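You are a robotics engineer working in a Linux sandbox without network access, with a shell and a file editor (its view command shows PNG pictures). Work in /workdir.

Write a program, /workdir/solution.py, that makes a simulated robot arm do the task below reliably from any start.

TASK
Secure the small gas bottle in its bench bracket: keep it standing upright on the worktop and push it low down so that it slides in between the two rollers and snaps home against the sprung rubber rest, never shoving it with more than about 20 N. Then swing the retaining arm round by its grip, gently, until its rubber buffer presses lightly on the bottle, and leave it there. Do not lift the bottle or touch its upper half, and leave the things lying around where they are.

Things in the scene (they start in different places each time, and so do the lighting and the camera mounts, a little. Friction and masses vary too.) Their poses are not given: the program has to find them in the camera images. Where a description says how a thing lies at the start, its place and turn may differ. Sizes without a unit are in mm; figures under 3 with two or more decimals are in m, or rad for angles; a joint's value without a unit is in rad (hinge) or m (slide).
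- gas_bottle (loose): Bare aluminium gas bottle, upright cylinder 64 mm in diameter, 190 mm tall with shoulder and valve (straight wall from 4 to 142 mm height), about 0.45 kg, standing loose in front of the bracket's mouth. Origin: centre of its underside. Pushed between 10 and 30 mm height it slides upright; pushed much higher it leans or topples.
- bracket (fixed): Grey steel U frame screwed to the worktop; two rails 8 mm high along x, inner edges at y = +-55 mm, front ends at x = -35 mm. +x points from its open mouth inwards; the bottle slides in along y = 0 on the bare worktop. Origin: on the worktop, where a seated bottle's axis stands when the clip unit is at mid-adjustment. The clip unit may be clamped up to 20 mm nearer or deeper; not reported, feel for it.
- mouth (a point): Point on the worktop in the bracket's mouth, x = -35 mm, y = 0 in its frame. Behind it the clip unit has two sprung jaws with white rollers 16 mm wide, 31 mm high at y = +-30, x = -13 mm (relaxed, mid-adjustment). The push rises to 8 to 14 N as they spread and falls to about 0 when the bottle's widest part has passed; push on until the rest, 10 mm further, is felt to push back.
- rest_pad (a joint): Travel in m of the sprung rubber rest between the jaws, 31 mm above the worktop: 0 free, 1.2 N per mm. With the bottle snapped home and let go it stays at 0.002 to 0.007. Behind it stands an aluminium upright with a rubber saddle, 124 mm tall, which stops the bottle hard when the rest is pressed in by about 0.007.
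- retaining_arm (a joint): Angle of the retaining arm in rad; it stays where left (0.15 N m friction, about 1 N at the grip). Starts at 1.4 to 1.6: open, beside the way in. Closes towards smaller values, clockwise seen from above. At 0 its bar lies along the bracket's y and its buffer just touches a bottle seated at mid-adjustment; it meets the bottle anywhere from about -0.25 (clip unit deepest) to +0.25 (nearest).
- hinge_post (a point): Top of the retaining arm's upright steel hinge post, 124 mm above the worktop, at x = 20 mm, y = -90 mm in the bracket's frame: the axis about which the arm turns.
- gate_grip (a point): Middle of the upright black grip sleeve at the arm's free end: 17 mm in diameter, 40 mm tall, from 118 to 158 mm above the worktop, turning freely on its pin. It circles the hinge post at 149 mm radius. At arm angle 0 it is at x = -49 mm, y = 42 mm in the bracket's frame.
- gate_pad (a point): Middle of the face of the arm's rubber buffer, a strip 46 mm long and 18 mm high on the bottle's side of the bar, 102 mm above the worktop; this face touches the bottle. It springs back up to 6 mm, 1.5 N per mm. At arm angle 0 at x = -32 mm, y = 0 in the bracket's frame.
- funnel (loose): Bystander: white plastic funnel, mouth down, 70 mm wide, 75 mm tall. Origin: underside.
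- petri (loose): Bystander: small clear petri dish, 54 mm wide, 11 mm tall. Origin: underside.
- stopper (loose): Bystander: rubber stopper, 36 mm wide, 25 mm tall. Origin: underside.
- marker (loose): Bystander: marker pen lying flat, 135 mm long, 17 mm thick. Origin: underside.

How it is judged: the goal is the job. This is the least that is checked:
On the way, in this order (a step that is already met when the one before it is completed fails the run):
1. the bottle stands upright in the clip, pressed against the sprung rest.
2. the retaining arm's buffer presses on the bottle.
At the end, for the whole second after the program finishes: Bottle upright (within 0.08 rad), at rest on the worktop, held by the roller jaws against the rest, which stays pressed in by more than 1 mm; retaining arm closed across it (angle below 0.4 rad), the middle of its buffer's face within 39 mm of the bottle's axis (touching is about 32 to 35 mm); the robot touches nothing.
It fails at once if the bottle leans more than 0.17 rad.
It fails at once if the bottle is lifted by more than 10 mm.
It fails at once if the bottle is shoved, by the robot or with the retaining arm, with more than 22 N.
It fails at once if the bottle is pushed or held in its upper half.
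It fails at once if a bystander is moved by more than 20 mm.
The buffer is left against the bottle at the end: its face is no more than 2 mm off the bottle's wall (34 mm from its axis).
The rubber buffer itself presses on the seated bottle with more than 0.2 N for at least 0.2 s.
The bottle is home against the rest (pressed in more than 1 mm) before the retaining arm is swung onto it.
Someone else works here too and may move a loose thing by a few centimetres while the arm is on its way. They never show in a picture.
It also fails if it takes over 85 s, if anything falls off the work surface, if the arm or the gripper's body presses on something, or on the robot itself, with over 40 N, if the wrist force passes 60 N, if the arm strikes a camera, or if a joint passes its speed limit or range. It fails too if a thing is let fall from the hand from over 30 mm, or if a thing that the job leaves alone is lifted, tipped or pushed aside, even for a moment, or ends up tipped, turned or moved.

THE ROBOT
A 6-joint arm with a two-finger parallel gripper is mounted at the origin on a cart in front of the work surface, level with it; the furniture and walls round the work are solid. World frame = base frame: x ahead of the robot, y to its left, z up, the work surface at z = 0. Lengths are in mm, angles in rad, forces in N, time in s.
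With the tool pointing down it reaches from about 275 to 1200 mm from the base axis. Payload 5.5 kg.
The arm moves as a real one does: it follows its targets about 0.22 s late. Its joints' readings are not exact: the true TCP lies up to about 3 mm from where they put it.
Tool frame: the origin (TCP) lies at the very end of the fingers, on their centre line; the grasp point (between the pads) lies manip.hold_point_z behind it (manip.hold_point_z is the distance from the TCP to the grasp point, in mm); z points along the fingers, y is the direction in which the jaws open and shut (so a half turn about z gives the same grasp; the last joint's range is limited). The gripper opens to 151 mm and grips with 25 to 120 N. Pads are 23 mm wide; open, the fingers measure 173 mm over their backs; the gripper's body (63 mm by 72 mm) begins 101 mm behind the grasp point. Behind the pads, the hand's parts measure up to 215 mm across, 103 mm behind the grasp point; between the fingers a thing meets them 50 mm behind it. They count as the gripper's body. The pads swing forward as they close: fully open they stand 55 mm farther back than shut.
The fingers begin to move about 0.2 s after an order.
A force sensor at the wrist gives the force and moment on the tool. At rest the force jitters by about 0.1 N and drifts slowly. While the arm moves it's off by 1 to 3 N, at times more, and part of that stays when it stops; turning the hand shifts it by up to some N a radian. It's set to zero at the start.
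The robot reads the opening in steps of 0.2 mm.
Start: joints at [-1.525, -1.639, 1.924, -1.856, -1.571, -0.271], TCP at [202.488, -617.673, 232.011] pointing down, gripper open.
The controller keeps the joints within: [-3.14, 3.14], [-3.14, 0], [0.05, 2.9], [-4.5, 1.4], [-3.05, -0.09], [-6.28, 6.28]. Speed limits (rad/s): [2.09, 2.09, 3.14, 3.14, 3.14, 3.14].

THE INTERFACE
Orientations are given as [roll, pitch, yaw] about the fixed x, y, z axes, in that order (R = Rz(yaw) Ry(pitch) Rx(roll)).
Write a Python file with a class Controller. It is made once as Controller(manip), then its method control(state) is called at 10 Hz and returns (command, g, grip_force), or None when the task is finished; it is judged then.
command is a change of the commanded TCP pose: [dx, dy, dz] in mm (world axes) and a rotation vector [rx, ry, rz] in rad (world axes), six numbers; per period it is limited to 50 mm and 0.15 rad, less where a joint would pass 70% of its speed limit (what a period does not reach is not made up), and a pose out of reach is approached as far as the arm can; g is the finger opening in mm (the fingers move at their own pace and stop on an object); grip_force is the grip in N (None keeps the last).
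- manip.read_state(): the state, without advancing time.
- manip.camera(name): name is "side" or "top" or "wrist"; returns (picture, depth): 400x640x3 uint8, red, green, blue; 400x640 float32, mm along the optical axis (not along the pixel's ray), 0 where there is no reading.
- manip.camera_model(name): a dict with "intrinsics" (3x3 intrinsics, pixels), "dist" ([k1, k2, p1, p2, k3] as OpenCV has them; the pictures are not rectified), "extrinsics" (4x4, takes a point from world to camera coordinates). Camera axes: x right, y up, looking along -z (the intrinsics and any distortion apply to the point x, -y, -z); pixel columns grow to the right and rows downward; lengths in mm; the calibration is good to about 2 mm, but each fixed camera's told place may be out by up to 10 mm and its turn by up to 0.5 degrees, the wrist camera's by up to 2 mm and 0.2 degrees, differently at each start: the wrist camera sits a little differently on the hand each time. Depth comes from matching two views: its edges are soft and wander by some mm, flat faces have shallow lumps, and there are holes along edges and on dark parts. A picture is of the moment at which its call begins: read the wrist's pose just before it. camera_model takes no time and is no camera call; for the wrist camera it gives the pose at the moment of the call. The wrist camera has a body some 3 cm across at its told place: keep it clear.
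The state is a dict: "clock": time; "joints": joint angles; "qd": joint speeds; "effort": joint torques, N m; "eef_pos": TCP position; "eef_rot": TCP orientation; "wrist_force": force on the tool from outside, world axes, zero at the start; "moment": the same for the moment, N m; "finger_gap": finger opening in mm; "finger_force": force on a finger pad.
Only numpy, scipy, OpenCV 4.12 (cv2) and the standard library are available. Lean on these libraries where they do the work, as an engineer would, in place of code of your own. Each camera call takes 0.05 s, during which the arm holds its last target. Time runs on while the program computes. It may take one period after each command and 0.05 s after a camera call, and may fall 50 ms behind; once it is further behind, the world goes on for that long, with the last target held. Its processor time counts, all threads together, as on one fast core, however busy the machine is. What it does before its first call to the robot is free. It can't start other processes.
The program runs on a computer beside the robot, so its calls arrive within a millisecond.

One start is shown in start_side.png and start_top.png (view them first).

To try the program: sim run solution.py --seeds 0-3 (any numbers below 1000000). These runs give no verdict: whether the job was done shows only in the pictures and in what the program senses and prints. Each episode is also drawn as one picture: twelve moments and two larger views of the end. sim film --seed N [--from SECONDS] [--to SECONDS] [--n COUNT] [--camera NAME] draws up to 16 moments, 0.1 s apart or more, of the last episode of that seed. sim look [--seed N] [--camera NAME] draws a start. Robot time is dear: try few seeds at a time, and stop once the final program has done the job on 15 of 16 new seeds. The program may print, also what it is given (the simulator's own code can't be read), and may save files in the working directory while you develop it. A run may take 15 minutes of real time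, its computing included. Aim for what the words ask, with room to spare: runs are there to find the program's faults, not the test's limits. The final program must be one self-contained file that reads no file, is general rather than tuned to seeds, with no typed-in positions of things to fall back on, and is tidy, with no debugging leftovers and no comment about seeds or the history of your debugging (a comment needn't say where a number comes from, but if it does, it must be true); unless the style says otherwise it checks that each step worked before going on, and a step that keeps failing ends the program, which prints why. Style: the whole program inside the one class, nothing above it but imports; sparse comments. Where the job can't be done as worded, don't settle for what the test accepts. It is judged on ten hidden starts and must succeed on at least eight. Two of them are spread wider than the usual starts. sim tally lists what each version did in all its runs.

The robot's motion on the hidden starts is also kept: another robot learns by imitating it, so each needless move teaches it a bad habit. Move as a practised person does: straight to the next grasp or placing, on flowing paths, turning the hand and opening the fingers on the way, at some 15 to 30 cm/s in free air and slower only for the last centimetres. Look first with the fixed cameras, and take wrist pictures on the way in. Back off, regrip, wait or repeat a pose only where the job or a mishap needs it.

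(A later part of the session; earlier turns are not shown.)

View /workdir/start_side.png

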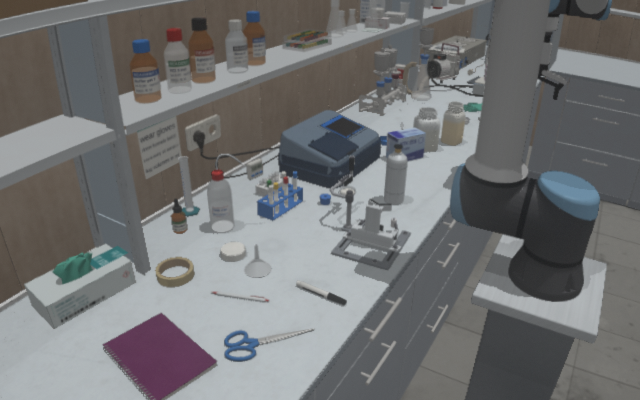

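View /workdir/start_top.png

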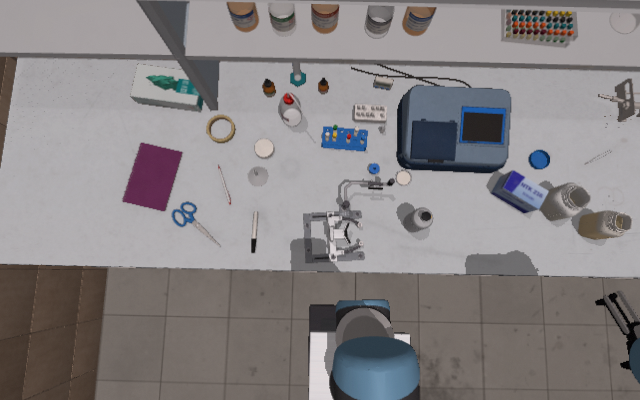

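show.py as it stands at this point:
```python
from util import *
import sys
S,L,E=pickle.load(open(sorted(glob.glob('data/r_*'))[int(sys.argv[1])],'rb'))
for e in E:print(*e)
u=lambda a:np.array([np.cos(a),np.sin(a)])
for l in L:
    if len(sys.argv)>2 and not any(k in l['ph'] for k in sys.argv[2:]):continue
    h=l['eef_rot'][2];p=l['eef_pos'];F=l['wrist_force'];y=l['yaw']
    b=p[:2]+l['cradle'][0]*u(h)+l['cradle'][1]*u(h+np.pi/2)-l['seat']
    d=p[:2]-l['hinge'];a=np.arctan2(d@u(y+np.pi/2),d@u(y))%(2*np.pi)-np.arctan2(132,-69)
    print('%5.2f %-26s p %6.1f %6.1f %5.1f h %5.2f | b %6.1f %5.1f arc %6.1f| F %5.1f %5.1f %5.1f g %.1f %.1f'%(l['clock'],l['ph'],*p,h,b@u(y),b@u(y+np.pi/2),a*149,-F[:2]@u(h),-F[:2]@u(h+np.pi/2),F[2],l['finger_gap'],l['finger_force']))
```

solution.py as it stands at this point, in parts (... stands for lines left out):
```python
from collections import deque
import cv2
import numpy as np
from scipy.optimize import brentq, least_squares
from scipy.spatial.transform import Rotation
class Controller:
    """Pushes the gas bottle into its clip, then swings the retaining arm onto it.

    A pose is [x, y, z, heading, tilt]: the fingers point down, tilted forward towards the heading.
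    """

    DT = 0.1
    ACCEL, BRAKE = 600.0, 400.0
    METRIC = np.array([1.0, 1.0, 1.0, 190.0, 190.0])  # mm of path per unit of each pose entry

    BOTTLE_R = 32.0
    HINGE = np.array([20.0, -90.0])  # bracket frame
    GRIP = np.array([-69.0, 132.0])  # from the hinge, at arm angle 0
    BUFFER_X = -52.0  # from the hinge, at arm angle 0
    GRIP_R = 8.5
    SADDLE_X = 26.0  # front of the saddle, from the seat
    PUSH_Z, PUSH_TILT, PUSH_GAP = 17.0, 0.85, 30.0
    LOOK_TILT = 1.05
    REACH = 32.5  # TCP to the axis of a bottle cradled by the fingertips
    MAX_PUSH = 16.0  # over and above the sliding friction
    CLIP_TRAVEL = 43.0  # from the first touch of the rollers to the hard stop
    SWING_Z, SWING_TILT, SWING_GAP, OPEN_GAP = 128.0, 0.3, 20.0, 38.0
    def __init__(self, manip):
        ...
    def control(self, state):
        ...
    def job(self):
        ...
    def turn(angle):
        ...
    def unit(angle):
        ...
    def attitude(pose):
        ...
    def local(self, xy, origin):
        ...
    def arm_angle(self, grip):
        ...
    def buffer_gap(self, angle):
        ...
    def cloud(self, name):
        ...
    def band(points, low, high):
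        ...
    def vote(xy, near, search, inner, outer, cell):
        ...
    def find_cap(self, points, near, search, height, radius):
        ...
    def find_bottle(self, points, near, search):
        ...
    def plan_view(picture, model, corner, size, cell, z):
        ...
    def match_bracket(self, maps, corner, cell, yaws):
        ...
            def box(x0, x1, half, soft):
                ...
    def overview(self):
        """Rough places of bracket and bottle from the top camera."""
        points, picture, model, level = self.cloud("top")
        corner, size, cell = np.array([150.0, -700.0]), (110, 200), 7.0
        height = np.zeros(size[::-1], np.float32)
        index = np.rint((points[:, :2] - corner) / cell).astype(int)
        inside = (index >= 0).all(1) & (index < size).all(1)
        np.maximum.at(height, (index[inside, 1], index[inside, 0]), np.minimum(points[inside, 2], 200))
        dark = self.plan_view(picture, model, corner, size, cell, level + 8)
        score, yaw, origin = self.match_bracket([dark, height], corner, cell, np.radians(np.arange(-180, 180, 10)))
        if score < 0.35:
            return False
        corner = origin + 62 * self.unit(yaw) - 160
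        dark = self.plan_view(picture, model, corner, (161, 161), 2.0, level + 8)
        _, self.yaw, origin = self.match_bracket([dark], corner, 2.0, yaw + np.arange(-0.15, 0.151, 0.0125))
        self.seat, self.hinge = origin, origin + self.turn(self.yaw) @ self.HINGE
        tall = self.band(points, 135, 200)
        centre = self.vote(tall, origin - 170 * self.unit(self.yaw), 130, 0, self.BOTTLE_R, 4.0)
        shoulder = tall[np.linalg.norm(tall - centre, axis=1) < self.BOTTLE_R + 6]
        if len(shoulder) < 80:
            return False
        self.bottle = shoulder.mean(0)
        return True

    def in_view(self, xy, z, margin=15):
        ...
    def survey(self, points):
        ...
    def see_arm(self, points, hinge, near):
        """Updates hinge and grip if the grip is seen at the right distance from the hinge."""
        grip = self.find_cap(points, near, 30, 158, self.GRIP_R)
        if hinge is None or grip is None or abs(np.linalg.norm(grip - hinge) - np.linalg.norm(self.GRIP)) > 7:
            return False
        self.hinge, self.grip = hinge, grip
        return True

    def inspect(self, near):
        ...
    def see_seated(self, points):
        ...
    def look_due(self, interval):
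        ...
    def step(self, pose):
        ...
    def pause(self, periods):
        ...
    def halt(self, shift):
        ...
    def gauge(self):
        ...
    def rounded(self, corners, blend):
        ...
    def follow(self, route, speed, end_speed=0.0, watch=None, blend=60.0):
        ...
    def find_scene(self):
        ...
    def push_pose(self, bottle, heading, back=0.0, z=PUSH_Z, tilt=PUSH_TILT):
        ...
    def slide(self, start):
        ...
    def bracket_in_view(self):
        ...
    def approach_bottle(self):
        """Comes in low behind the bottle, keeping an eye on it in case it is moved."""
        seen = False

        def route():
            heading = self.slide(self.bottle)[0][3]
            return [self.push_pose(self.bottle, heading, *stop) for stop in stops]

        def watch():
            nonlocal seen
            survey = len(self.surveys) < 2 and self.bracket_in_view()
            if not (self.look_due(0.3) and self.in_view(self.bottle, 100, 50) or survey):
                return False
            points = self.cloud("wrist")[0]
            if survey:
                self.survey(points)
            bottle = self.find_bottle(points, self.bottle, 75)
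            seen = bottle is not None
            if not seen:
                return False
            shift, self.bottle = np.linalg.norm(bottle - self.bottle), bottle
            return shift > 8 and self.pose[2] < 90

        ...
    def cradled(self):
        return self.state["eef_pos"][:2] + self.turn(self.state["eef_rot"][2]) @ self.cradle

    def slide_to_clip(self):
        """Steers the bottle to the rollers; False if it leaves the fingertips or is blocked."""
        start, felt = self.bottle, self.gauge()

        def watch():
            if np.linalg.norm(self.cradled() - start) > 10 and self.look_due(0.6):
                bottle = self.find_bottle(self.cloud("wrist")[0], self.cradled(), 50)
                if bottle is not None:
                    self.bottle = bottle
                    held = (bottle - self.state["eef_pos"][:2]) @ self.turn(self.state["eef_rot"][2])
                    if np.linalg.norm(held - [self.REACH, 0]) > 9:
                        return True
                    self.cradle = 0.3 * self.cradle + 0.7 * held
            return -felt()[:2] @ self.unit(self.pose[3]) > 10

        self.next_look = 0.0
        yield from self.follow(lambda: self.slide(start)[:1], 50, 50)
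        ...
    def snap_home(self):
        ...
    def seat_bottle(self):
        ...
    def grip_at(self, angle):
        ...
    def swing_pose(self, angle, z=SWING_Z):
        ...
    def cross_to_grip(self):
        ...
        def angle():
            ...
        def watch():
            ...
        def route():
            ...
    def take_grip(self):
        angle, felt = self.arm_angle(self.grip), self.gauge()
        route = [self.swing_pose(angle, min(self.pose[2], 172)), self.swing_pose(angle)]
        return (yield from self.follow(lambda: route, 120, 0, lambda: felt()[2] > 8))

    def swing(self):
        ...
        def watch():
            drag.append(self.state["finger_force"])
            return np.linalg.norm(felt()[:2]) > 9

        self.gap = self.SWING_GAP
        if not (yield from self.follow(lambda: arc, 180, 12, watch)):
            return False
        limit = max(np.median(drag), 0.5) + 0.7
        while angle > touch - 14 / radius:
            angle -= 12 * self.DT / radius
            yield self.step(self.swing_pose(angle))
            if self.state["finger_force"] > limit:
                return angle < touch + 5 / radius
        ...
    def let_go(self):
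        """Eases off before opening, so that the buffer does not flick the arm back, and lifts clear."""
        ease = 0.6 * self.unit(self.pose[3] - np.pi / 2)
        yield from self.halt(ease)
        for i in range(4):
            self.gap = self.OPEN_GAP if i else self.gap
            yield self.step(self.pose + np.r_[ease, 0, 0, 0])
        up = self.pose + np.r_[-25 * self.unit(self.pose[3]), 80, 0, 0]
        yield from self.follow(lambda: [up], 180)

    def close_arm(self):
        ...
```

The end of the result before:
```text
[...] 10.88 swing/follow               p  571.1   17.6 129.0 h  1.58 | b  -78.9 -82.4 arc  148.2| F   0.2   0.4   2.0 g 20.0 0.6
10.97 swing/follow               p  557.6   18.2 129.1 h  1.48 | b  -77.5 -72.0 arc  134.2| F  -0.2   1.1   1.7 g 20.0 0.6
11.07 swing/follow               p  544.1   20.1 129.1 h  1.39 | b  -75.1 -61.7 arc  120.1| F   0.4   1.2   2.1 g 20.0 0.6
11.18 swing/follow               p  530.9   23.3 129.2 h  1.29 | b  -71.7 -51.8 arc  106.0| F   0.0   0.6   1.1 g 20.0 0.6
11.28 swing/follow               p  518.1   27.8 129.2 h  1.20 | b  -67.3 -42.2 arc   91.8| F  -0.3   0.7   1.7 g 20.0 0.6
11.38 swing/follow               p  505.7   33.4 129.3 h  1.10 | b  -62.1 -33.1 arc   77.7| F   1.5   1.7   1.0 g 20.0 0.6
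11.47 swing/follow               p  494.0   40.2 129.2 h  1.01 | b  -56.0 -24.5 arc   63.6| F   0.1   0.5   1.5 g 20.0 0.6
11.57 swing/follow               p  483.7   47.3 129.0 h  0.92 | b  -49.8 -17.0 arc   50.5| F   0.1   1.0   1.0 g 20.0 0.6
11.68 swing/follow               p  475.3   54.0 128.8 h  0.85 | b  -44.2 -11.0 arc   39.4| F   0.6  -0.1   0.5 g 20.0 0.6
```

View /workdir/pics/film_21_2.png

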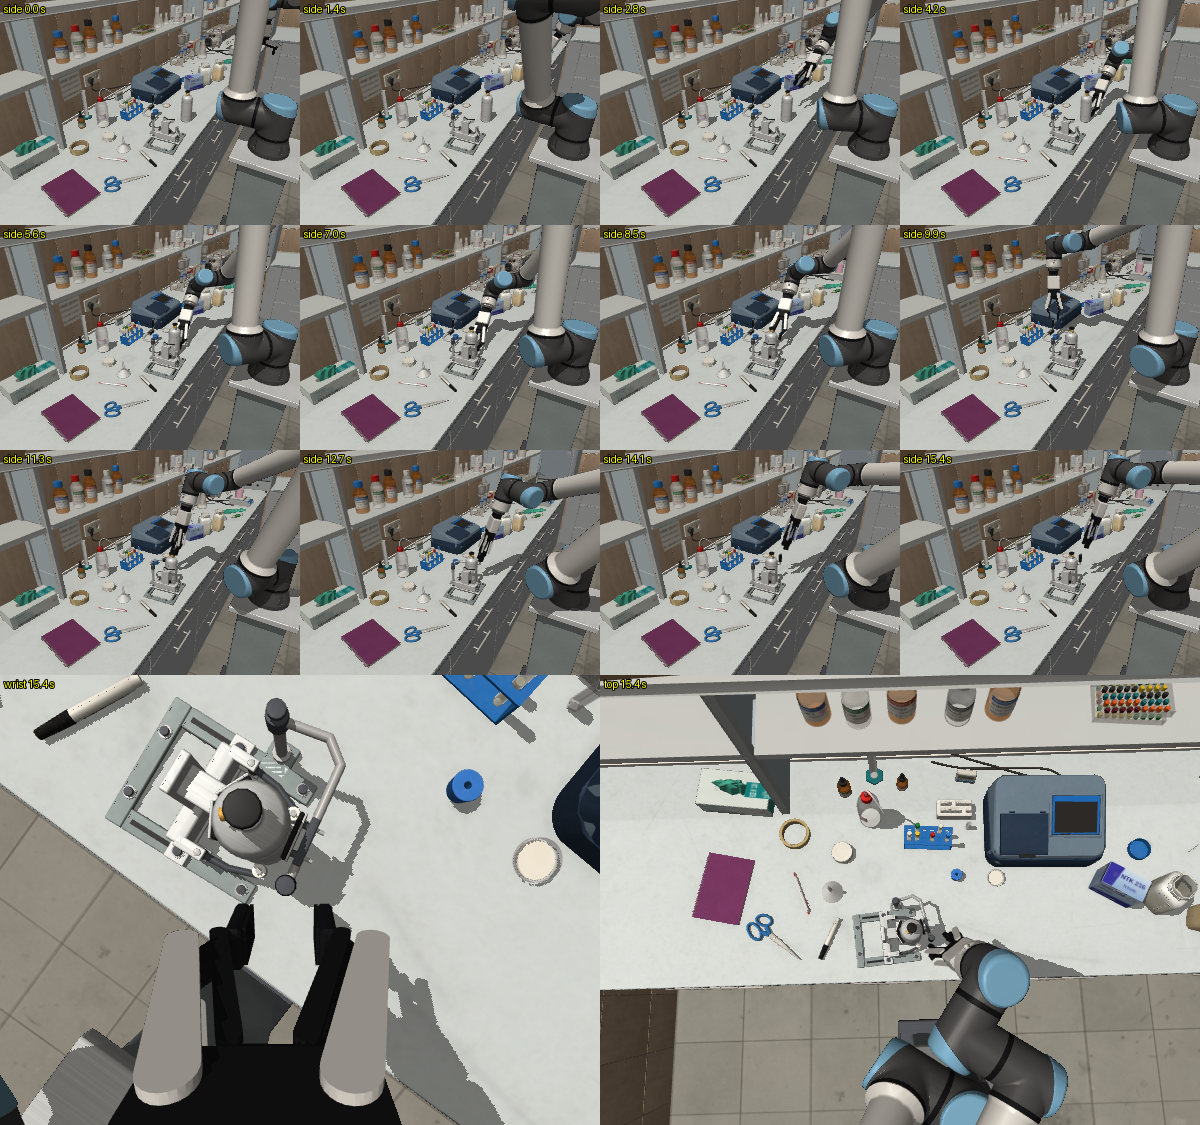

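```bash
cd /workdir; python3 - <<'E'
s=open('solution.py').read()
def rep(a,b):
    global s
    assert s.count(a)==1,a
    s=s.replace(a,b)
rep('''        grip = self.find_cap(points, near, 30, 158, self.GRIP_R)
''','''        points = points[abs(points[:, 2] - 158) < 10]
        points = points[np.linalg.norm(points[:, :2] - self.bottle, axis=1) > self.BOTTLE_R + 12]
        grip = self.find_cap(points, near, 30, 158, self.GRIP_R)
''')
rep("return angle < touch + 5 / radius","return True")
rep('''        return (yield from self.follow(lambda: route, 120, 0, lambda: felt()[2] > 8))
''','''
        def watch():
            if self.pose[2] < self.SWING_Z + 8:
                self.gap = self.SWING_GAP
            return felt()[2] > 8

        return (yield from self.follow(lambda: route, 120, 0, watch))
''')
rep("for i in range(4):","for i in range(3):")
open('solution.py','w').write(s)
E
cat > ik.py <<'E'
import numpy as np, solution
from scipy.spatial.transform import Rotation as R
dd=[180.7,0,0,174.15,119.85,116.55+282];a=[0,-612.7,-571.55,0,0,0];al=[np.pi/2,0,0,np.pi/2,-np.pi/2,0]
def fk(q):
    T=np.diag([-1,-1,1,1.]);F=[T]
    for i in range(6):
        ct,st,ca,sa=np.cos(q[i]),np.sin(q[i]),np.cos(al[i]),np.sin(al[i]);T=T@np.array([[ct,-st*ca,st*sa,a[i]*ct],[st,ct*ca,-ct*sa,a[i]*st],[0,sa,ca,dd[i]],[0,0,0,1]]);F.append(T)
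    return F
q0=np.array([-1.525,-1.639,1.924,-1.856,-1.571,-0.271]);off=R.from_matrix(fk(q0)[-1][:3,:3]).inv()*R.from_euler('xyz',[np.pi,0,-1.254])
def ik(q,p,r):
    for _ in range(5):
        F=fk(q);e=np.r_[p-F[-1][:3,3],(r*(R.from_matrix(F[-1][:3,:3])*off).inv()).as_rotvec()]
        q=q+np.linalg.solve(np.array([np.r_[np.cross(f[:3,2],F[-1][:3,3]-f[:3,3]),f[:3,2]] for f in F[:6]]).T,e)
    return q
class C(solution.Controller):
    def in_view(s,*a): return True
    def cloud(s,n): return [None]
    def survey(s,p): s.surveys.append(0) if s.pose[2]<200 else 0
    def find_bottle(s,p,near,r): return near
    def inspect(s,n): return True
    def snap_home(s):
        yield s.step(s.push_pose(s.seat-45*s.unit(s.yaw),s.yaw))
        for d in range(-42,1,3): yield s.step(s.push_pose(s.seat+d*s.unit(s.yaw),s.yaw))
        s.bottle=s.seat; return True
    def close_arm(s):
        yield from s.cross_to_grip();yield from s.take_grip();yield from s.swing();yield from s.let_go()
    def find_scene(s): yield from ()
import itertools
for ox,oy,yaw,d,b in itertools.product((425,570),(0,250),(1.25,1.85),(-20,20),((-200,55),(-200,-55))):
    c=C(None);c.yaw=yaw;o=np.array([ox,oy]);c.hinge=o+c.turn(yaw)@c.HINGE;c.seat=o+d*c.unit(yaw);c.bottle=o+c.turn(yaw)@b;c.grip=c.grip_at(1.55)
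    pose=np.array([202.5,-617.7,232,-1.254,0]);q=q0;t=0;w=(0,);Q=[];mr=0
    while True:
        r=c.control(dict(clock=t,eef_pos=pose[:3],eef_rot=[0,0,pose[3]],wrist_force=np.zeros(3),finger_force=0));t+=.1
        if r is None:break
        pose=c.pose;qn=ik(q,pose[:3],c.attitude(pose));s=abs(qn-q)*10/np.array([2.09,2.09,3.14,3.14,3.14,3.14]);w=max(w,(round(s.max(),2),int(s.argmax()),round(t,1)));q=qn;Q.append(q);mr=max(mr,np.linalg.norm(r[0][3:]))
    Q=np.array(Q);print(ox,oy,yaw,d,b,[float(x) for x in w],round(mr,3),'q3',Q[:,2].max().round(2),'q5',Q[:,4].min().round(2),Q[:,4].max().round(2),round(t,1))
E
python3 ik.py
```

```text
Bottle seated and retaining arm closed on it.
425 0 1.25 -20 (-200, 55) [0.68, 5.0, 1.1] 0.137 q3 2.58 q5 -1.57 -1.03 13.1
Bottle seated and retaining arm closed on it.
425 0 1.25 -20 (-200, -55) [0.52, 5.0, 1.1] 0.137 q3 2.58 q5 -1.57 -1.05 13.6
Bottle seated and retaining arm closed on it.
425 0 1.25 20 (-200, 55) [0.66, 5.0, 1.1] 0.137 q3 2.62 q5 -1.57 -1.03 13.9
Bottle seated and retaining arm closed on it.
425 0 1.25 20 (-200, -55) [0.53, 5.0, 1.1] 0.137 q3 2.62 q5 -1.57 -1.03 14.2
Bottle seated and retaining arm closed on it.
425 0 1.85 -20 (-200, 55) [0.52, 5.0, 1.1] 0.137 q3 2.46 q5 -1.57 -1.03 13.5
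Bottle seated and retaining arm closed on it.
425 0 1.85 -20 (-200, -55) [0.45, 5.0, 1.2] 0.137 q3 2.46 q5 -1.57 -1.08 14.0
Bottle seated and retaining arm closed on it.
425 0 1.85 20 (-200, 55) [0.51, 5.0, 1.2] 0.137 q3 2.57 q5 -1.57 -1.04 14.3
Bottle seated and retaining arm closed on it.
425 0 1.85 20 (-200, -55) [0.45, 5.0, 1.2] 0.137 q3 2.57 q5 -1.57 -1.07 14.6
Bottle seated and retaining arm closed on it.
425 250 1.25 -20 (-200, 55) [0.67, 5.0, 1.4] 0.099 q3 2.82 q5 -1.57 -0.85 13.8
Bottle seated and retaining arm closed on it.
425 250 1.25 -20 (-200, -55) [0.52, 5.0, 1.2] 0.128 q3 2.75 q5 -1.57 -0.85 13.7
Bottle seated and retaining arm closed on it.
425 250 1.25 20 (-200, 55) [0.64, 5.0, 1.4] 0.103 q3 2.82 q5 -1.73 -0.8 14.5
Bottle seated and retaining arm closed on it.
425 250 1.25 20 (-200, -55) [0.57, 5.0, 11.0] 0.125 q3 2.77 q5 -1.73 -0.8 14.4
Bottle seated and retaining arm closed on it.
425 250 1.85 -20 (-200, 55) [0.51, 5.0, 1.2] 0.125 q3 2.52 q5 -1.57 -1.01 13.7
Bottle seated and retaining arm closed on it.
425 250 1.85 -20 (-200, -55) [0.42, 5.0, 1.3] 0.128 q3 2.52 q5 -1.57 -1.01 14.2
Bottle seated and retaining arm closed on it.
425 250 1.85 20 (-200, 55) [0.51, 5.0, 1.2] 0.127 q3 2.57 q5 -1.57 -0.97 14.5
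Bottle seated and retaining arm closed on it.
425 250 1.85 20 (-200, -55) [0.45, 5.0, 11.4] 0.127 q3 2.57 q5 -1.57 -0.97 14.8
Bottle seated and retaining arm closed on it.
570 0 1.25 -20 (-200, 55) [0.58, 5.0, 1.2] 0.137 q3 2.45 q5 -1.57 -0.91 13.1
Bottle seated and retaining arm closed on it.
570 0 1.25 -20 (-200, -55) [0.46, 5.0, 1.3] 0.137 q3 2.45 q5 -1.57 -0.91 13.6
Bottle seated and retaining arm closed on it.
570 0 1.25 20 (-200, 55) [0.57, 5.0, 1.1] 0.137 q3 2.49 q5 -1.57 -0.88 13.9
Bottle seated and retaining arm closed on it.
570 0 1.25 20 (-200, -55) [0.47, 5.0, 1.2] 0.137 q3 2.49 q5 -1.57 -0.88 14.2
Bottle seated and retaining arm closed on it.
570 0 1.85 -20 (-200, 55) [0.46, 5.0, 1.3] 0.137 q3 2.3 q5 -1.57 -0.96 13.5
Bottle seated and retaining arm closed on it.
570 0 1.85 -20 (-200, -55) [0.41, 5.0, 1.3] 0.137 q3 2.3 q5 -1.57 -1.03 14.0
Bottle seated and retaining arm closed on it.
570 0 1.85 20 (-200, 55) [0.46, 5.0, 1.2] 0.137 q3 2.45 q5 -1.57 -0.98 14.3
Bottle seated and retaining arm closed on it.
570 0 1.85 20 (-200, -55) [0.41, 5.0, 1.3] 0.137 q3 2.45 q5 -1.57 -1.02 14.6
Bottle seated and retaining arm closed on it.
570 250 1.25 -20 (-200, 55) [0.5, 5.0, 1.6] 0.095 q3 2.76 q5 -1.57 -0.75 13.9
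Bottle seated and retaining arm closed on it.
570 250 1.25 -20 (-200, -55) [0.42, 5.0, 10.6] 0.116 q3 2.56 q5 -1.57 -0.75 14.0
Bottle seated and retaining arm closed on it.
570 250 1.25 20 (-200, 55) [0.49, 5.0, 1.5] 0.098 q3 2.72 q5 -1.7 -0.73 14.6
Bottle seated and retaining arm closed on it.
570 250 1.25 20 (-200, -55) [0.47, 5.0, 11.3] 0.114 q3 2.56 q5 -1.7 -0.73 14.7
Bottle seated and retaining arm closed on it.
570 250 1.85 -20 (-200, 55) [0.38, 5.0, 1.4] 0.113 q3 2.35 q5 -1.57 -0.92 14.0
Bottle seated and retaining arm closed on it.
570 250 1.85 -20 (-200, -55) [0.34, 1.0, 3.1] 0.115 q3 2.35 q5 -1.57 -0.94 14.5
Bottle seated and retaining arm closed on it.
570 250 1.85 20 (-200, 55) [0.41, 5.0, 11.3] 0.115 q3 2.42 q5 -1.57 -0.91 14.7
Bottle seated and retaining arm closed on it.
570 250 1.85 20 (-200, -55) [0.41, 5.0, 11.8] 0.113 q3 2.42 q5 -1.57 -0.91 15.2
```

```bash
cd /workdir; sed -i 's/190.0, 190.0/200.0, 200.0/' solution.py
cat > f1.py <<'E'

_B2=Controller
class Controller(_B2):
    def find_bottle(s,*a):
        r=super().find_bottle(*a)
        if s.state['eef_pos'][2]<110: s.shown=True
        if r is not None and not hasattr(s,'shown'): r=r+s.turn(s.yaw)@[25,28]
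        return r
    def snap_home(s):
        s.n=getattr(s,'n',0)+1; s.MAX_PUSH=4 if s.n==1 else 16
        return (yield from super().snap_home())
    def swing(s):
        s.k=getattr(s,'k',0)+1
        return (yield from super().swing()) and s.k>1
E
cat > f2.py <<'E'

_B2=Controller
class Controller(_B2):
    def survey(s,p):
        if s.state['clock']>4: super().survey(p)
    def find_bottle(s,*a):
        r=super().find_bottle(*a)
        if s.state['eef_pos'][2]<20 and s.state['clock']>6: s.shown=True
        if r is not None and not hasattr(s,'shown'): r=r+s.turn(s.yaw)@[-12,25]
        return r
E
cat solution.py tail.py f1.py > dev.py; sim run dev.py --seeds 5; python3 show.py -1 | awk '!/ p /|| NR%2' | cut -c1-140; cat solution.py tail.py f2.py > dev.py; sim run dev.py --seeds 6;  python3 show.py -1 appr slide snap halt| awk '!/ p /|| NR%2' | cut -c1-140
```

```text
seed 5: ran (20.3 s)
  peaks (forces smoothed over 0.04 s; joint_speed as a share of its limit): {'wrist_N': 11.94, 'joint_speed': 0.48}
  printed:
    Bottle seated and retaining arm closed on it.
seed 5 drawn, picture: /workdir/pics/film_22_5.png
1 run
1.85 bottle [508.71, -56.46] [220.78, 167.28] 221.23
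2.2 bottle [507.85, -55.83] [187.16, 55.53] 219.82
2.45 cap124 [620.25, 134.93]
2.45 cap158 [673.22, -3.09]
2.45 survey [[620.25, 134.93], [530.35, 139.28]]
2.45 bottle [507.15, -54.62] [139.26, 1.34] 218.39
2.6 cap124 [619.68, 136.78]
2.6 cap158 [672.79, -1.2]
2.6 survey [[619.68, 136.78], [529.63, 137.08]]
2.6 bottle [506.8, -54.79] [107.82, -17.85] 211.08
2.95 bottle [506.85, -54.58] [69.05, -31.24] 159.17
3.3 bottle [507.17, -54.85] [58.02, -33.53] 83.85
3.65 bottle [507.34, -54.62] [56.89, -19.66] 33.87
4.4 bottle [511.39, -41.36] [35.33, -1.5] 17.05
5.05 bottle [521.16, 20.32] [35.27, -1.48] 17.01
6.9 bottle [528.84, 99.89] [57.94, -1.19] 23.94
7.25 bottle [528.94, 99.94] [60.99, -0.36] 21.2
10.3 bottle [530.95, 141.68] [62.01, -0.45] 43.66
11.05 bottle [530.32, 142.99] [108.09, 34.29] 163.87
11.05 cap124 [618.83, 141.63]
11.05 cap158 [671.54, 3.71]
11.05 inspect 1 1.49 108.07 147.64 [18.04, -1.5]
16.2 bottle [530.21, 141.08] [78.59, 22.79] 197.43
16.2 cap124 [617.6, 140.11]
16.2 cap158 [475.02, 106.29]
16.2 inspect 1 -0.21 -0.58 146.53 [17.7, -2.64]
18.95 bottle [530.19, 141.06] [79.81, 22.98] 197.41
18.95 cap124 [617.54, 139.92]
18.95 cap158 [474.72, 106.31]
18.95 inspect 1 -0.21 -0.55 146.72 [17.86, -2.66]
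 0.00 approach_bottle/follow     p  202.5 -617.7 232.0 h -1.25 | b -782.7 281.9 arc   93.7| F   0.0   0.0   0.0 g 150.7 0.0
 0.25 approach_bottle/follow     p  203.8 -615.5 231.9 h -1.24 | b -780.4 280.4 arc   93.7| F  -1.8   1.0   0.1 g 150.7 0.0
 0.45 approach_bottle/follow     p  212.8 -600.1 231.6 h -1.16 | b -763.5 269.4 arc   93.8| F  -0.8   1.2   0.3 g 126.9 0.0
 0.65 approach_bottle/follow     p  231.7 -566.9 231.1 h -0.98 | b -726.7 246.7 arc   93.9| F   0.0  -0.3  -0.1 g 89.7 0.0
 0.85 approach_bottle/follow     p  255.6 -524.5 229.9 h -0.75 | b -678.4 219.0 arc   94.1| F  -0.6  -0.7  -0.9 g 56.4 0.0
 1.05 approach_bottle/follow     p  280.6 -480.1 228.0 h -0.51 | b -626.7 191.4 arc   94.3| F   2.0   0.3   0.4 g 30.1 0.0
 1.25 approach_bottle/follow     p  305.9 -435.5 225.8 h -0.27 | b -573.8 165.0 arc   94.5| F   1.7  -0.0   0.7 g 30.0 0.0
 1.45 approach_bottle/follow     p  331.7 -391.3 223.6 h -0.03 | b -520.9 140.1 arc   95.0| F  -0.3   0.5  -0.4 g 30.0 0.0
 1.65 approach_bottle/follow     p  357.7 -347.5 222.1 h  0.21 | b -468.4 116.8 arc   95.6| F   0.2  -1.1  -0.4 g 30.0 0.0
 1.85 approach_bottle/follow     p  383.7 -303.6 221.2 h  0.45 | b -416.3  95.3 arc   96.4| F   0.4   0.6  -1.1 g 30.0 0.0
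 2.10 approach_bottle/follow     p  408.4 -252.2 220.5 h  0.70 | b -357.4  77.2 arc   95.8| F   0.7   1.7   0.8 g 30.0 0.0
 2.35 approach_bottle/follow     p  425.8 -192.9 219.2 h  0.92 | b -292.8  67.2 arc   91.0| F   1.6  -1.1  -0.2 g 30.0 0.0
 2.60 approach_bottle/follow     p  443.4 -143.8 211.1 h  1.12 | b -255.3  62.8 arc   83.9| F   0.4   1.2   1.0 g 30.0 0.0
 2.85 approach_bottle/follow     p  453.1 -115.6 179.9 h  1.22 | b -225.6  57.3 arc   80.6| F   0.5   0.8   0.1 g 30.0 0.0
 3.10 approach_bottle/follow     p  455.8 -103.8 126.7 h  1.25 | b -213.5  55.9 arc   78.4| F   0.9  -0.0   0.1 g 30.0 0.0
 3.30 approach_bottle/follow     p  456.9  -99.2  83.8 h  1.25 | b -208.8  54.9 arc   77.5| F   1.0   0.0   1.4 g 30.0 0.0
 3.55 approach_bottle/follow     p  464.2  -98.0  42.6 h  1.28 | b -207.1  48.7 arc   80.3| F   0.9  -1.0  -0.7 g 30.0 0.0
 3.80 approach_bottle/follow     p  490.4 -109.2  24.1 h  1.40 | b -216.4  26.0 arc   95.4| F   2.1   2.0  -1.0 g 30.0 0.0
 4.00 slide_to_clip/follow       p  499.5 -100.6  18.6 h  1.43 | b -207.5  18.3 arc   97.7| F   0.6   1.1  -0.6 g 30.0 0.0
 4.20 slide_to_clip/follow       p  502.3  -91.1  17.3 h  1.44 | b -197.8  16.1 arc   96.6| F   1.5   0.0  -0.2 g 30.0 0.0
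 4.40 slide_to_clip/follow       p  505.5  -76.2  17.1 h  1.45 | b -180.9  12.4 arc   94.1| F   2.2   0.8   0.4 g 30.0 0.5
 4.65 slide_to_clip/follow       p  509.5  -54.4  17.0 h  1.45 | b -158.9   9.4 arc   89.5| F   1.8   0.6   0.1 g 30.0 0.5
 4.85 slide_to_clip/follow       p  512.6  -35.4  17.0 h  1.46 | b -139.8   7.2 arc   84.4| F   1.6  -0.8   0.1 g 30.0 0.5
 5.05 slide_to_clip/follow       p  516.0  -14.6  17.0 h  1.46 | b -118.3   4.6 arc   77.7| F   1.4  -0.2   0.2 g 30.0 0.6
 5.30 slide_to_clip/follow       p  519.6    8.7  17.0 h  1.48 | b  -94.9   2.3 arc   68.3| F   2.8   0.5  -0.1 g 30.0 0.6
 5.50 slide_to_clip/follow       p  522.4   28.4  17.0 h  1.49 | b  -75.0   0.8 arc   58.0| F   1.9  -0.1   0.5 g 30.0 0.6
 5.70 snap_home/snap_home        p  524.7   46.7  17.0 h  1.52 | b  -56.6   0.1 arc   45.9| F   1.8   0.7   0.4 g 30.0 0.5
 5.90 snap_home/snap_home        p  525.6   56.8  17.0 h  1.53 | b  -46.5  -0.1 arc   37.7| F   2.1   0.1   0.8 g 30.0 0.5
 6.10 snap_home/snap_home        p  525.9   63.6  17.0 h  1.53 | b  -39.7  -0.1 arc   31.5| F   2.0   0.0   0.5 g 30.0 0.5
 6.30 halt                       p  526.3   69.3  17.0 h  1.53 | b  -33.9  -0.2 arc   25.9| F   9.0  -1.6   1.8 g 30.0 3.5
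 6.50 follow                     p  526.3   70.3  17.1 h  1.53 | b  -35.5   1.1 arc   24.9| F   6.0  -0.7   0.4 g 30.0 2.5
 6.70 follow                     p  525.9   58.9  19.4 h  1.53 | b  -46.9   1.1 arc   35.9| F   0.0   0.0   0.3 g 30.0 0.0
 6.90 approach_bottle/follow     p  525.5   42.0  23.9 h  1.53 | b  -63.8   0.9 arc   50.3| F   1.2   0.3  -0.9 g 30.0 0.0
 7.15 approach_bottle/follow     p  525.7   34.3  24.0 h  1.53 | b  -71.5   0.4 arc   56.4| F   2.1  -0.3  -0.2 g 30.0 0.0
 7.40 slide_to_clip/follow       p  526.8   50.1  18.5 h  1.53 | b  -55.7  -0.2 arc   44.7| F   1.4   0.4  -0.3 g 30.0 0.0
 7.60 slide_to_clip/follow       p  527.3   59.3  17.3 h  1.53 | b  -46.4  -0.3 arc   36.8| F   1.0   0.2  -0.6 g 30.0 0.0
 7.80 snap_home/snap_home        p  527.6   65.4  17.0 h  1.53 | b  -40.3  -0.3 arc   30.9| F   4.1  -1.2   0.6 g 30.0 1.7
 8.00 snap_home/snap_home        p  527.6   69.9  17.0 h  1.53 | b  -35.8  -0.2 arc   26.2| F   9.5  -3.1   2.1 g 30.0 4.5
 8.20 snap_home/snap_home        p  527.8   75.4  17.0 h  1.53 | b  -30.3  -0.2 arc   20.3| F   7.1  -3.3   1.6 g 30.0 3.5
 8.40 snap_home/snap_home        p  528.0   81.7  17.0 h  1.53 | b  -24.0  -0.1 arc   13.1| F   6.2  -1.9   1.1 g 30.0 2.8
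 8.60 snap_home/snap_home        p  528.1   87.7  17.0 h  1.53 | b  -18.0   0.0 arc    5.7| F   4.1  -2.8   1.5 g 30.0 2.3
 8.80 snap_home/snap_home        p  528.4   94.0  17.0 h  1.53 | b  -11.7  -0.0 arc   -2.3| F   0.7   0.4  -0.2 g 30.0 0.0
 9.00 snap_home/snap_home        p  528.5   99.6  17.0 h  1.53 | b   -6.1   0.0 arc   -9.9| F   1.0   0.1  -0.3 g 30.0 0.0
 9.20 snap_home/snap_home        p  528.7  103.0  17.0 h  1.53 | b   -2.7   0.0 arc  -14.8| F   1.0   0.3  -0.3 g 30.0 0.0
 9.40 snap_home/snap_home        p  528.7  105.1  17.0 h  1.53 | b   -0.7   0.0 arc  -17.7| F   0.9   0.3  -0.5 g 30.0 0.0
 9.60 snap_home/snap_home        p  528.9  106.6  17.0 h  1.53 | b    0.9  -0.0 arc  -19.9| F   3.2  -0.3   0.1 g 30.0 1.0
 9.80 cross_to_grip/follow       p  528.9  107.8  17.0 h  1.53 | b    2.5  -0.0 arc  -21.7| F   5.8  -1.0   0.4 g 30.0 2.5
10.00 cross_to_grip/follow       p  528.6  103.7  18.6 h  1.53 | b   -1.7   0.1 arc  -15.7| F   0.3  -0.0  -0.7 g 30.0 0.0
10.20 cross_to_grip/follow       p  528.2   89.1  30.4 h  1.53 | b  -16.2   0.0 arc    4.0| F   0.6   0.2  -2.0 g 30.0 0.0
10.45 cross_to_grip/follow       p  528.3   70.5  68.9 h  1.53 | b  -34.9  -0.8 arc   26.1| F   1.0  -0.5  -0.7 g 30.0 0.0
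10.65 cross_to_grip/follow       p  529.2   66.0 105.6 h  1.54 | b  -39.3  -1.7 arc   31.6| F   0.1  -0.9  -1.2 g 30.0 0.0
10.85 cross_to_grip/follow       p  543.4   56.6 142.1 h  1.58 | b  -48.2 -15.0 arc   53.4| F   0.5  -0.8   0.5 g 38.0 0.0
11.05 cross_to_grip/follow       p  574.4   38.5 163.9 h  1.66 | b  -65.4 -43.8 arc  107.2| F   0.1   0.3   0.9 g 38.0 0.0
11.30 cross_to_grip/follow       p  615.4   16.3 179.4 h  1.77 | b  -86.6 -82.3 arc  163.8| F  -0.3  -0.5  -0.7 g 38.0 0.0
11.50 cross_to_grip/follow       p  651.1   -1.0 188.4 h  1.87 | b -103.5 -115.6 arc  201.0| F   0.6   1.2   1.4 g 38.0 0.0
11.70 take_grip/follow           p  670.2   -6.0 179.1 h  1.92 | b -108.4 -133.2 arc  217.8| F   0.9   0.7   1.0 g 38.0 0.0
11.90 take_grip/follow           p  673.1   -2.5 161.1 h  1.93 | b -104.9 -135.6 arc  221.6| F   1.5  -0.1   0.1 g 38.0 0.0
12.10 swing/swing/follow         p  671.7    3.0 141.3 h  1.94 | b  -99.5 -133.9 arc  222.2| F   0.4   0.5  -0.3 g 38.0 0.0
12.30 swing/swing/follow         p  667.8    5.1 130.9 h  1.92 | b  -97.3 -130.5 arc  219.2| F   0.8   0.9   1.2 g 23.8 2.1
12.50 swing/swing/follow         p  652.6    1.5 128.9 h  1.81 | b -100.3 -118.8 arc  203.1| F   1.0   1.9   1.1 g 20.0 0.6
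12.70 swing/swing/follow         p  629.1   -1.7 128.7 h  1.64 | b -103.4 -100.7 arc  178.5| F   0.8   1.6   0.6 g 20.0 0.6
12.90 swing/swing/follow         p  603.7   -1.1 128.9 h  1.46 | b -103.6 -81.1 arc  152.1| F   1.0   1.0  -0.0 g 20.0 0.6
13.10 swing/swing/follow         p  578.5    4.0 128.9 h  1.28 | b -100.4 -61.4 arc  125.4| F   0.0   0.9   0.3 g 20.0 0.6
13.30 swing/swing/follow         p  554.6   13.7 129.0 h  1.11 | b  -93.6 -42.7 arc   98.5| F   0.5   0.7   0.6 g 20.0 0.6
13.50 swing/swing/follow         p  532.8   27.4 128.9 h  0.93 | b  -83.5 -25.5 arc   71.7| F   0.9   1.6   1.2 g 20.0 0.6
13.70 swing/swing/follow         p  513.8   44.9 128.6 h  0.75 | b  -70.6 -10.3 arc   44.8| F   0.9   1.6   0.5 g 20.0 0.6
13.90 swing/swing/follow         p  498.3   65.3 128.3 h  0.57 | b  -55.2   2.3 arc   17.9| F   0.2   1.2   1.0 g 20.0 0.6
14.10 swing/swing/follow         p  487.3   85.3 128.0 h  0.41 | b  -40.1  11.3 arc   -5.9| F   1.0  -0.2   1.0 g 20.0 0.6
14.30 swing/swing                p  481.8   98.3 128.0 h  0.31 | b  -30.3  16.2 arc  -20.5| F   0.0   0.7   0.3 g 20.0 0.5
14.50 swing/swing                p  479.8  103.6 128.0 h  0.27 | b  -26.3  18.0 arc  -26.4| F   0.4   1.4  -0.2 g 20.0 0.5
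14.70 swing/swing                p  478.9  106.3 128.0 h  0.25 | b  -24.3  18.7 arc  -29.4| F   0.3   1.6  -0.6 g 20.0 0.6
14.90 swing/swing                p  478.3  108.6 128.0 h  0.23 | b  -22.5  19.2 arc  -31.8| F   0.4   3.1  -1.2 g 20.0 1.2
15.10 let_go                     p  477.8  110.7 128.0 h  0.21 | b  -21.0  19.7 arc  -34.0| F   0.2   2.6  -1.2 g 20.0 1.4
15.30 let_go                     p  478.1  109.6 128.0 h  0.21 | b  -22.3  19.3 arc  -32.9| F   0.5   0.7  -0.5 g 20.0 0.1
15.50 let_go/follow              p  478.2  108.2 128.2 h  0.20 | b  -23.8  19.1 arc  -31.4| F   0.5   0.5  -0.6 g 34.4 0.0
15.70 let_go/follow              p  475.7  107.0 136.5 h  0.20 | b  -25.1  21.6 arc  -30.8| F  -0.1   0.6  -2.1 g 38.0 0.0
15.90 let_go/follow              p  468.7  105.1 161.6 h  0.20 | b  -27.2  28.5 arc  -30.6| F   1.0   0.9  -0.4 g 38.0 0.0
16.10 let_go/follow              p  460.8  103.4 188.2 h  0.20 | b  -29.2  36.4 arc  -30.8| F   0.3   0.5   1.0 g 38.0 0.0
16.35 take_grip/follow           p  455.5  102.4 204.5 h  0.20 | b  -30.4  41.6 arc  -32.1| F   0.6   0.5   1.0 g 38.0 0.0
16.55 take_grip/follow           p  457.3  102.7 197.9 h  0.21 | b  -29.8  39.9 arc  -32.0| F   0.6   0.5  -0.1 g 38.0 0.0
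16.75 take_grip/follow           p  462.7  103.5 178.5 h  0.22 | b  -28.5  34.7 arc  -31.6| F   0.7   0.4   0.5 g 38.0 0.0
16.95 take_grip/follow           p  469.1  104.7 156.2 h  0.23 | b  -26.7  28.3 arc  -31.3| F   0.4   0.6   0.1 g 38.0 0.0
17.15 swing/swing/follow         p  474.4  106.1 137.6 h  0.23 | b  -25.1  23.1 arc  -31.4| F  -0.4   0.9  -0.4 g 38.0 0.0
17.35 swing/swing                p  476.5  106.7 129.9 h  0.23 | b  -24.4  21.0 arc  -31.5| F   0.3   0.5  -0.1 g 20.0 0.0
17.55 swing/swing                p  476.8  108.0 128.3 h  0.22 | b  -23.4  20.7 arc  -32.8| F   0.5   0.6   0.2 g 20.0 0.0
17.75 let_go/halt                p  476.5  109.9 128.1 h  0.21 | b  -22.0  20.9 arc  -34.8| F   0.1   3.0  -0.6 g 20.0 1.3
17.95 let_go                     p  476.4  110.5 128.1 h  0.20 | b  -21.7  21.0 arc  -35.4| F   0.2   1.3   0.2 g 20.0 0.4
18.15 let_go/follow              p  476.7  109.0 128.0 h  0.19 | b  -23.4  20.6 arc  -33.8| F   0.5   0.6   0.0 g 20.0 0.0
18.35 let_go/follow              p  476.0  107.8 130.4 h  0.19 | b  -24.6  21.2 arc  -32.7| F   0.1  -0.0  -0.7 g 38.0 0.0
18.55 let_go/follow              p  471.0  106.4 147.4 h  0.19 | b  -26.2  26.1 arc  -32.5| F  -0.7   0.4  -1.6 g 38.0 0.0
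18.75 let_go/follow              p  462.9  104.5 175.9 h  0.19 | b  -28.4  34.2 arc  -32.4| F   0.0   0.8   0.1 g 38.0 0.0
18.95                            p  456.2  103.2 197.4 h  0.19 | b  -29.9  40.8 arc  -32.9| F   0.2  -0.0   0.3 g 38.0 0.0
seed 6: ran (23.27 s, 0.12 s of it while the program computed)
  peaks (forces smoothed over 0.04 s; joint_speed as a share of its limit): {'wrist_N': 10.46, 'joint_speed': 0.42}
  printed:
    Bottle seated and retaining arm closed on it.
seed 6 drawn, picture: /workdir/pics/film_23_6.png
1 run
2.23 bottle [529.71, 22.8] [233.99, 141.5] 221.33
2.58 bottle [528.56, 23.68] [189.18, 41.13] 220.17
2.73 bottle [528.96, 23.31] [159.65, 9.75] 217.85
2.88 bottle [529.37, 23.23] [133.95, -7.58] 209.01
3.02 bottle [529.63, 23.3] [115.34, -15.8] 191.88
3.17 bottle [529.69, 23.36] [104.41, -19.07] 169.2
3.52 bottle [530.02, 23.32] [94.45, -20.68] 103.87
3.88 bottle [530.31, 23.13] [83.04, -21.1] 38.62
5.92 cap124 [640.3, 225.29]
5.92 cap158 [696.13, 88.66]
5.92 survey [[640.3, 225.29], [550.51, 218.07]]
5.92 cap124 [640.4, 226.83]
5.92 cap158 [695.91, 89.51]
5.92 survey [[640.4, 226.83], [550.71, 216.96]]
5.92 bottle [529.96, 22.55] [94.94, -20.71] 278.77
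6.22 bottle [529.25, 23.27] [95.52, -19.86] 277.28
6.58 bottle [529.97, 23.04] [94.55, -20.48] 241.09
6.92 bottle [529.76, 23.51] [92.68, -20.13] 168.98
7.28 bottle [530.08, 23.3] [89.59, -20.5] 91.51
7.62 bottle [530.35, 23.16] [78.33, -21.11] 31.51
8.28 bottle [530.29, 23.38] [39.91, -18.74] 17.02
8.93 bottle [532.58, 32.3] [75.92, -19.2] 23.92
9.68 bottle [532.78, 32.97] [44.35, -0.86] 17.58
10.93 bottle [532.81, 32.99] [46.14, -0.13] 17.67
11.78 bottle [537.29, 43.42] [32.54, -1.92] 16.99
12.43 bottle [547.68, 106.18] [32.52, -1.74] 16.97
15.78 bottle [552.84, 222.28] [60.24, -3.54] 43.62
16.52 bottle [551.97, 223.72] [106.81, 32.3] 164.19
16.52 cap124 [641.15, 230.72]
16.52 cap158 [696.2, 93.84]
16.52 inspect 1 1.43 108.05 147.53 [16.35, -0.62]
21.88 bottle [549.88, 224.86] [76.04, 24.51] 197.42
21.88 cap124 [637.12, 231.64]
21.88 cap158 [498.6, 184.09]
21.88 inspect 1 -0.19 0.17 146.45 [16.5, -2.56]
 0.23 approach_bottle/follow     p  202.7 -617.5 232.0 h -1.25 | b -838.3 365.2 arc   86.1| F  -0.4   0.5   0.2 g 150.7 0.0
 0.42 approach_bottle/follow     p  206.9 -609.7 231.8 h -1.22 | b -830.4 359.5 arc   86.1| F  -1.0   0.9   0.4 g 140.7 0.0
 0.62 approach_bottle/follow     p  220.8 -584.4 231.6 h -1.10 | b -804.1 341.0 arc   86.3| F  -0.7   0.1  -0.2 g 109.6 0.0
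 0.82 approach_bottle/follow     p  242.5 -544.3 231.0 h -0.91 | b -761.7 312.6 arc   86.4| F   0.0   0.4   0.5 g 72.6 0.0
 1.02 approach_bottle/follow     p  266.6 -499.3 229.8 h -0.70 | b -713.1 281.7 arc   86.6| F   0.6  -0.5  -0.5 g 40.5 0.0
 1.23 approach_bottle/follow     p  291.2 -453.5 228.1 h -0.48 | b -662.6 251.4 arc   86.8| F  -1.6  -0.8   0.1 g 30.0 0.0
 1.43 approach_bottle/follow     p  315.9 -407.7 226.1 h -0.26 | b -611.3 222.1 arc   87.1| F   0.8  -0.7   0.4 g 30.0 0.0
 1.62 approach_bottle/follow     p  341.0 -362.1 224.3 h -0.05 | b -559.8 194.0 arc   87.6| F   1.5  -0.1   0.1 g 30.0 0.0
 1.82 approach_bottle/follow     p  366.4 -316.9 222.8 h  0.17 | b -508.5 167.1 arc   88.2| F   1.2  -0.3  -0.1 g 30.0 0.0
 2.02 approach_bottle/follow     p  391.7 -271.7 221.9 h  0.39 | b -457.5 141.7 arc   88.9| F   0.8  -0.2  -0.3 g 30.0 0.0
 2.23 approach_bottle/follow     p  416.9 -226.3 221.3 h  0.60 | b -406.8 118.0 arc   89.7| F   0.4  -0.2  -0.9 g 30.0 0.0
 2.48 approach_bottle/follow     p  442.4 -175.5 220.7 h  0.84 | b -350.9  95.6 arc   89.9| F   1.4  -0.5   0.5 g 30.0 0.0
 2.73 approach_bottle/follow     p  464.4 -123.0 217.9 h  1.09 | b -294.5  78.1 arc   88.8| F   0.1   0.5  -0.6 g 30.0 0.0
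 3.02 approach_bottle/follow     p  481.2  -82.5 191.9 h  1.28 | b -252.2  65.3 arc   87.7| F   0.3  -0.4   0.3 g 30.0 0.0
 3.33 approach_bottle/follow     p  486.5  -67.8 144.3 h  1.33 | b -237.2  61.0 arc   86.8| F  -0.0  -0.3   1.2 g 30.0 0.0
 3.52 approach_bottle/follow     p  487.9  -63.7 103.9 h  1.34 | b -233.1  59.6 arc   86.6| F   0.9   0.6  -1.3 g 30.0 0.0
 3.77 approach_bottle/follow     p  489.4  -57.4  54.5 h  1.34 | b -226.8  57.9 arc   85.9| F   1.2  -0.8   0.3 g 30.0 0.0
 4.03 approach_bottle/follow     p  492.9  -42.5  24.3 h  1.34 | b -212.1  54.0 arc   84.0| F   0.5  -0.5  -0.8 g 30.0 0.0
 4.22 approach_bottle/follow     p  495.0  -33.0  24.1 h  1.34 | b -202.7  51.5 arc   82.7| F  -0.3  -0.1  -1.1 g 30.0 0.0
 4.42 approach_bottle/follow     p  495.1  -34.4  50.4 h  1.34 | b -204.0  51.4 arc   83.1| F  -0.5  -1.1  -0.4 g 30.0 0.0
 4.62 approach_bottle/follow     p  494.3  -39.3  87.3 h  1.34 | b -208.9  52.5 arc   83.9| F   0.5  -0.5   0.1 g 30.0 0.0
 4.83 approach_bottle/follow     p  493.2  -44.7 126.4 h  1.34 | b -214.2  53.8 arc   84.7| F  -0.0  -0.0  -0.2 g 30.0 0.0
 5.03 approach_bottle/follow     p  491.9  -50.1 166.0 h  1.34 | b -219.6  55.2 arc   85.3| F  -0.4  -0.4   0.2 g 30.0 0.0
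 5.22 approach_bottle/follow     p  490.7  -55.5 205.6 h  1.34 | b -224.9  56.7 arc   86.0| F   0.9  -1.1  -0.6 g 30.0 0.0
 5.42 approach_bottle/follow     p  489.6  -60.5 241.9 h  1.34 | b -229.8  58.0 arc   86.6| F   0.9  -0.1   0.2 g 30.0 0.0
 5.62 approach_bottle/pause      p  488.7  -63.7 266.8 h  1.34 | b -233.1  59.0 arc   86.9| F   0.5  -0.4   0.9 g 30.0 0.0
 5.83 approach_bottle/pause      p  488.3  -65.0 277.1 h  1.34 | b -234.3  59.4 arc   87.0| F   0.7  -0.7   0.0 g 30.0 0.0
 6.12 approach_bottle/follow     p  488.2  -65.3 279.5 h  1.34 | b -248.9  64.4 arc   85.0| F   0.4  -0.5   0.1 g 30.0 0.0
 6.38 approach_bottle/follow     p  488.3  -65.0 268.0 h  1.34 | b -248.6  64.3 arc   85.0| F   0.3  -0.7   0.7 g 30.0 0.0
 6.58 approach_bottle/follow     p  488.5  -64.4 241.1 h  1.34 | b -248.0  64.0 arc   84.9| F   1.2  -0.1   0.4 g 30.0 0.0
 6.83 approach_bottle/follow     p  488.8  -62.8 191.8 h  1.34 | b -246.4  63.7 arc   84.7| F   0.8   0.3   1.4 g 30.0 0.0
 7.08 approach_bottle/follow     p  489.1  -60.8 135.3 h  1.34 | b -244.5  63.2 arc   84.4| F   0.1  -1.2   0.4 g 30.0 0.0
 7.28 approach_bottle/follow     p  489.6  -59.2  91.5 h  1.34 | b -242.9  62.7 arc   84.3| F   0.9  -0.1  -0.1 g 30.0 0.0
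 7.53 approach_bottle/follow     p  490.5  -53.7  44.3 h  1.34 | b -237.5  61.5 arc   83.4| F   1.7  -0.5  -1.3 g 30.0 0.0
 7.78 slide_to_clip/follow       p  494.1  -37.8  21.5 h  1.34 | b -221.7  57.4 arc   81.3| F   0.1  -0.3  -0.4 g 30.0 0.0
 7.97 slide_to_clip/follow       p  496.4  -29.2  17.8 h  1.34 | b -213.1  54.9 arc   80.2| F   0.7  -0.5  -0.2 g 30.0 0.0
 8.18 slide_to_clip/follow       p  499.8  -19.4  17.1 h  1.34 | b -203.4  51.1 arc   79.2| F   1.1  -0.2   0.1 g 30.0 0.0
 8.93 approach_bottle/follow     p  497.7  -37.8  23.9 h  1.36 | b -221.7  54.3 arc   82.9| F   0.9  -0.7   0.1 g 30.0 0.0
 9.18 approach_bottle/follow     p  498.6  -45.6  25.7 h  1.37 | b -229.4  54.1 arc   85.1| F   1.5  -1.6   0.2 g 30.0 0.0
 9.38 approach_bottle/follow     p  513.9  -37.2  21.9 h  1.42 | b -221.3  40.0 arc   90.0| F   1.2   1.7  -0.2 g 30.0 0.0
 9.57 slide_to_clip/follow       p  524.6  -18.6  18.4 h  1.45 | b -202.9  29.7 arc   90.8| F   0.1  -0.4  -0.5 g 30.0 0.0
10.32 approach_bottle/follow     p  523.7  -38.0  23.9 h  1.45 | b -222.2  31.5 arc   94.7| F   1.0  -0.8  -0.3 g 30.0 0.0
10.53 approach_bottle/follow     p  523.4  -43.5  24.7 h  1.46 | b -227.7  32.0 arc   95.7| F   1.4  -0.4   0.0 g 30.0 0.0
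10.72 approach_bottle/follow     p  525.6  -28.2  20.0 h  1.46 | b -212.5  29.2 arc   93.5| F   0.8  -0.1  -0.8 g 30.0 0.0
10.93 approach_bottle/follow     p  527.4  -12.8  17.7 h  1.46 | b -197.2  26.9 arc   90.9| F  -0.9  -0.5   0.1 g 30.0 0.0
11.18 approach_bottle/follow     p  527.0  -17.9  17.8 h  1.46 | b -202.2  27.5 arc   91.9| F   1.7  -0.1   0.1 g 30.0 0.0
11.38 slide_to_clip/follow       p  527.6  -12.8  17.4 h  1.46 | b -197.1  26.7 arc   91.0| F   0.6  -0.6  -0.4 g 30.0 0.0
11.57 slide_to_clip/follow       p  528.7   -3.5  17.1 h  1.46 | b -188.0  25.3 arc   89.2| F   1.4  -0.4  -0.3 g 30.0 0.0
11.78 slide_to_clip/follow       p  531.8   11.3  17.0 h  1.46 | b -173.4  20.4 arc   87.0| F   1.9   0.0   0.5 g 30.0 0.5
12.03 slide_to_clip/follow       p  536.3   33.2  17.0 h  1.47 | b -151.6  15.4 arc   83.0| F   1.9  -0.5   0.2 g 30.0 0.5
12.22 slide_to_clip/follow       p  539.8   52.8  17.0 h  1.48 | b -132.1  11.5 arc   78.4| F   1.5  -0.6   0.4 g 30.0 0.5
12.43 slide_to_clip/follow       p  543.5   73.9  17.0 h  1.49 | b -111.1   7.2 arc   72.2| F   1.6  -1.0   0.4 g 30.0 0.5
12.68 slide_to_clip/follow       p  547.2   97.5  17.0 h  1.52 | b  -87.6   3.4 arc   63.3| F   1.9  -1.1   0.5 g 30.0 0.5
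12.88 snap_home                  p  549.9  117.4  17.0 h  1.56 | b  -67.6   1.2 arc   53.2| F   1.0  -1.6  -0.0 g 30.0 0.5
13.07 snap_home                  p  551.7  133.2  17.0 h  1.59 | b  -51.8   0.1 arc   43.1| F   1.3   0.5  -0.5 g 30.0 0.5
13.28 snap_home                  p  551.8  141.9  17.0 h  1.61 | b  -43.1  -0.1 arc   35.9| F   1.9  -0.5  -0.5 g 30.0 0.5
13.47 snap_home                  p  551.7  148.3  17.0 h  1.61 | b  -36.7  -0.1 arc   29.9| F   2.6  -0.2  -0.5 g 30.0 1.1
13.68 snap_home                  p  551.9  153.9  17.1 h  1.61 | b  -31.1  -0.5 arc   24.7| F  10.0   1.2  -0.6 g 30.0 4.0
13.88 snap_home                  p  551.6  160.0  17.1 h  1.61 | b  -25.0  -0.4 arc   18.0| F   5.5   0.8  -0.5 g 30.0 2.2
14.07 snap_home                  p  551.3  166.1  17.0 h  1.61 | b  -18.9  -0.4 arc   11.0| F   5.7   0.6  -0.7 g 30.0 2.4
14.28 snap_home                  p  550.9  172.3  17.0 h  1.61 | b  -12.6  -0.2 arc    3.2| F   0.8  -0.7   0.1 g 30.0 0.0
14.47 snap_home                  p  550.5  178.5  17.0 h  1.61 | b   -6.5  -0.1 arc   -4.8| F   0.5  -0.4  -0.1 g 30.0 0.0
14.68 snap_home                  p  550.3  183.9  17.0 h  1.61 | b   -1.1  -0.0 arc  -12.1| F   0.7  -0.3  -0.0 g 30.0 0.0
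14.88 snap_home                  p  550.1  187.0  17.0 h  1.61 | b    2.0   0.0 arc  -16.5| F   0.4  -0.4  -0.1 g 30.0 0.0
15.07 snap_home                  p  550.2  188.8  17.0 h  1.61 | b    3.8  -0.1 arc  -19.0| F   3.1  -0.3  -0.0 g 30.0 1.0
20.68 let_go/halt                p  503.0  188.8 128.0 h  0.29 | b  -22.8  16.9 arc  -33.4| F   0.7   2.6  -1.1 g 20.0 1.3
```

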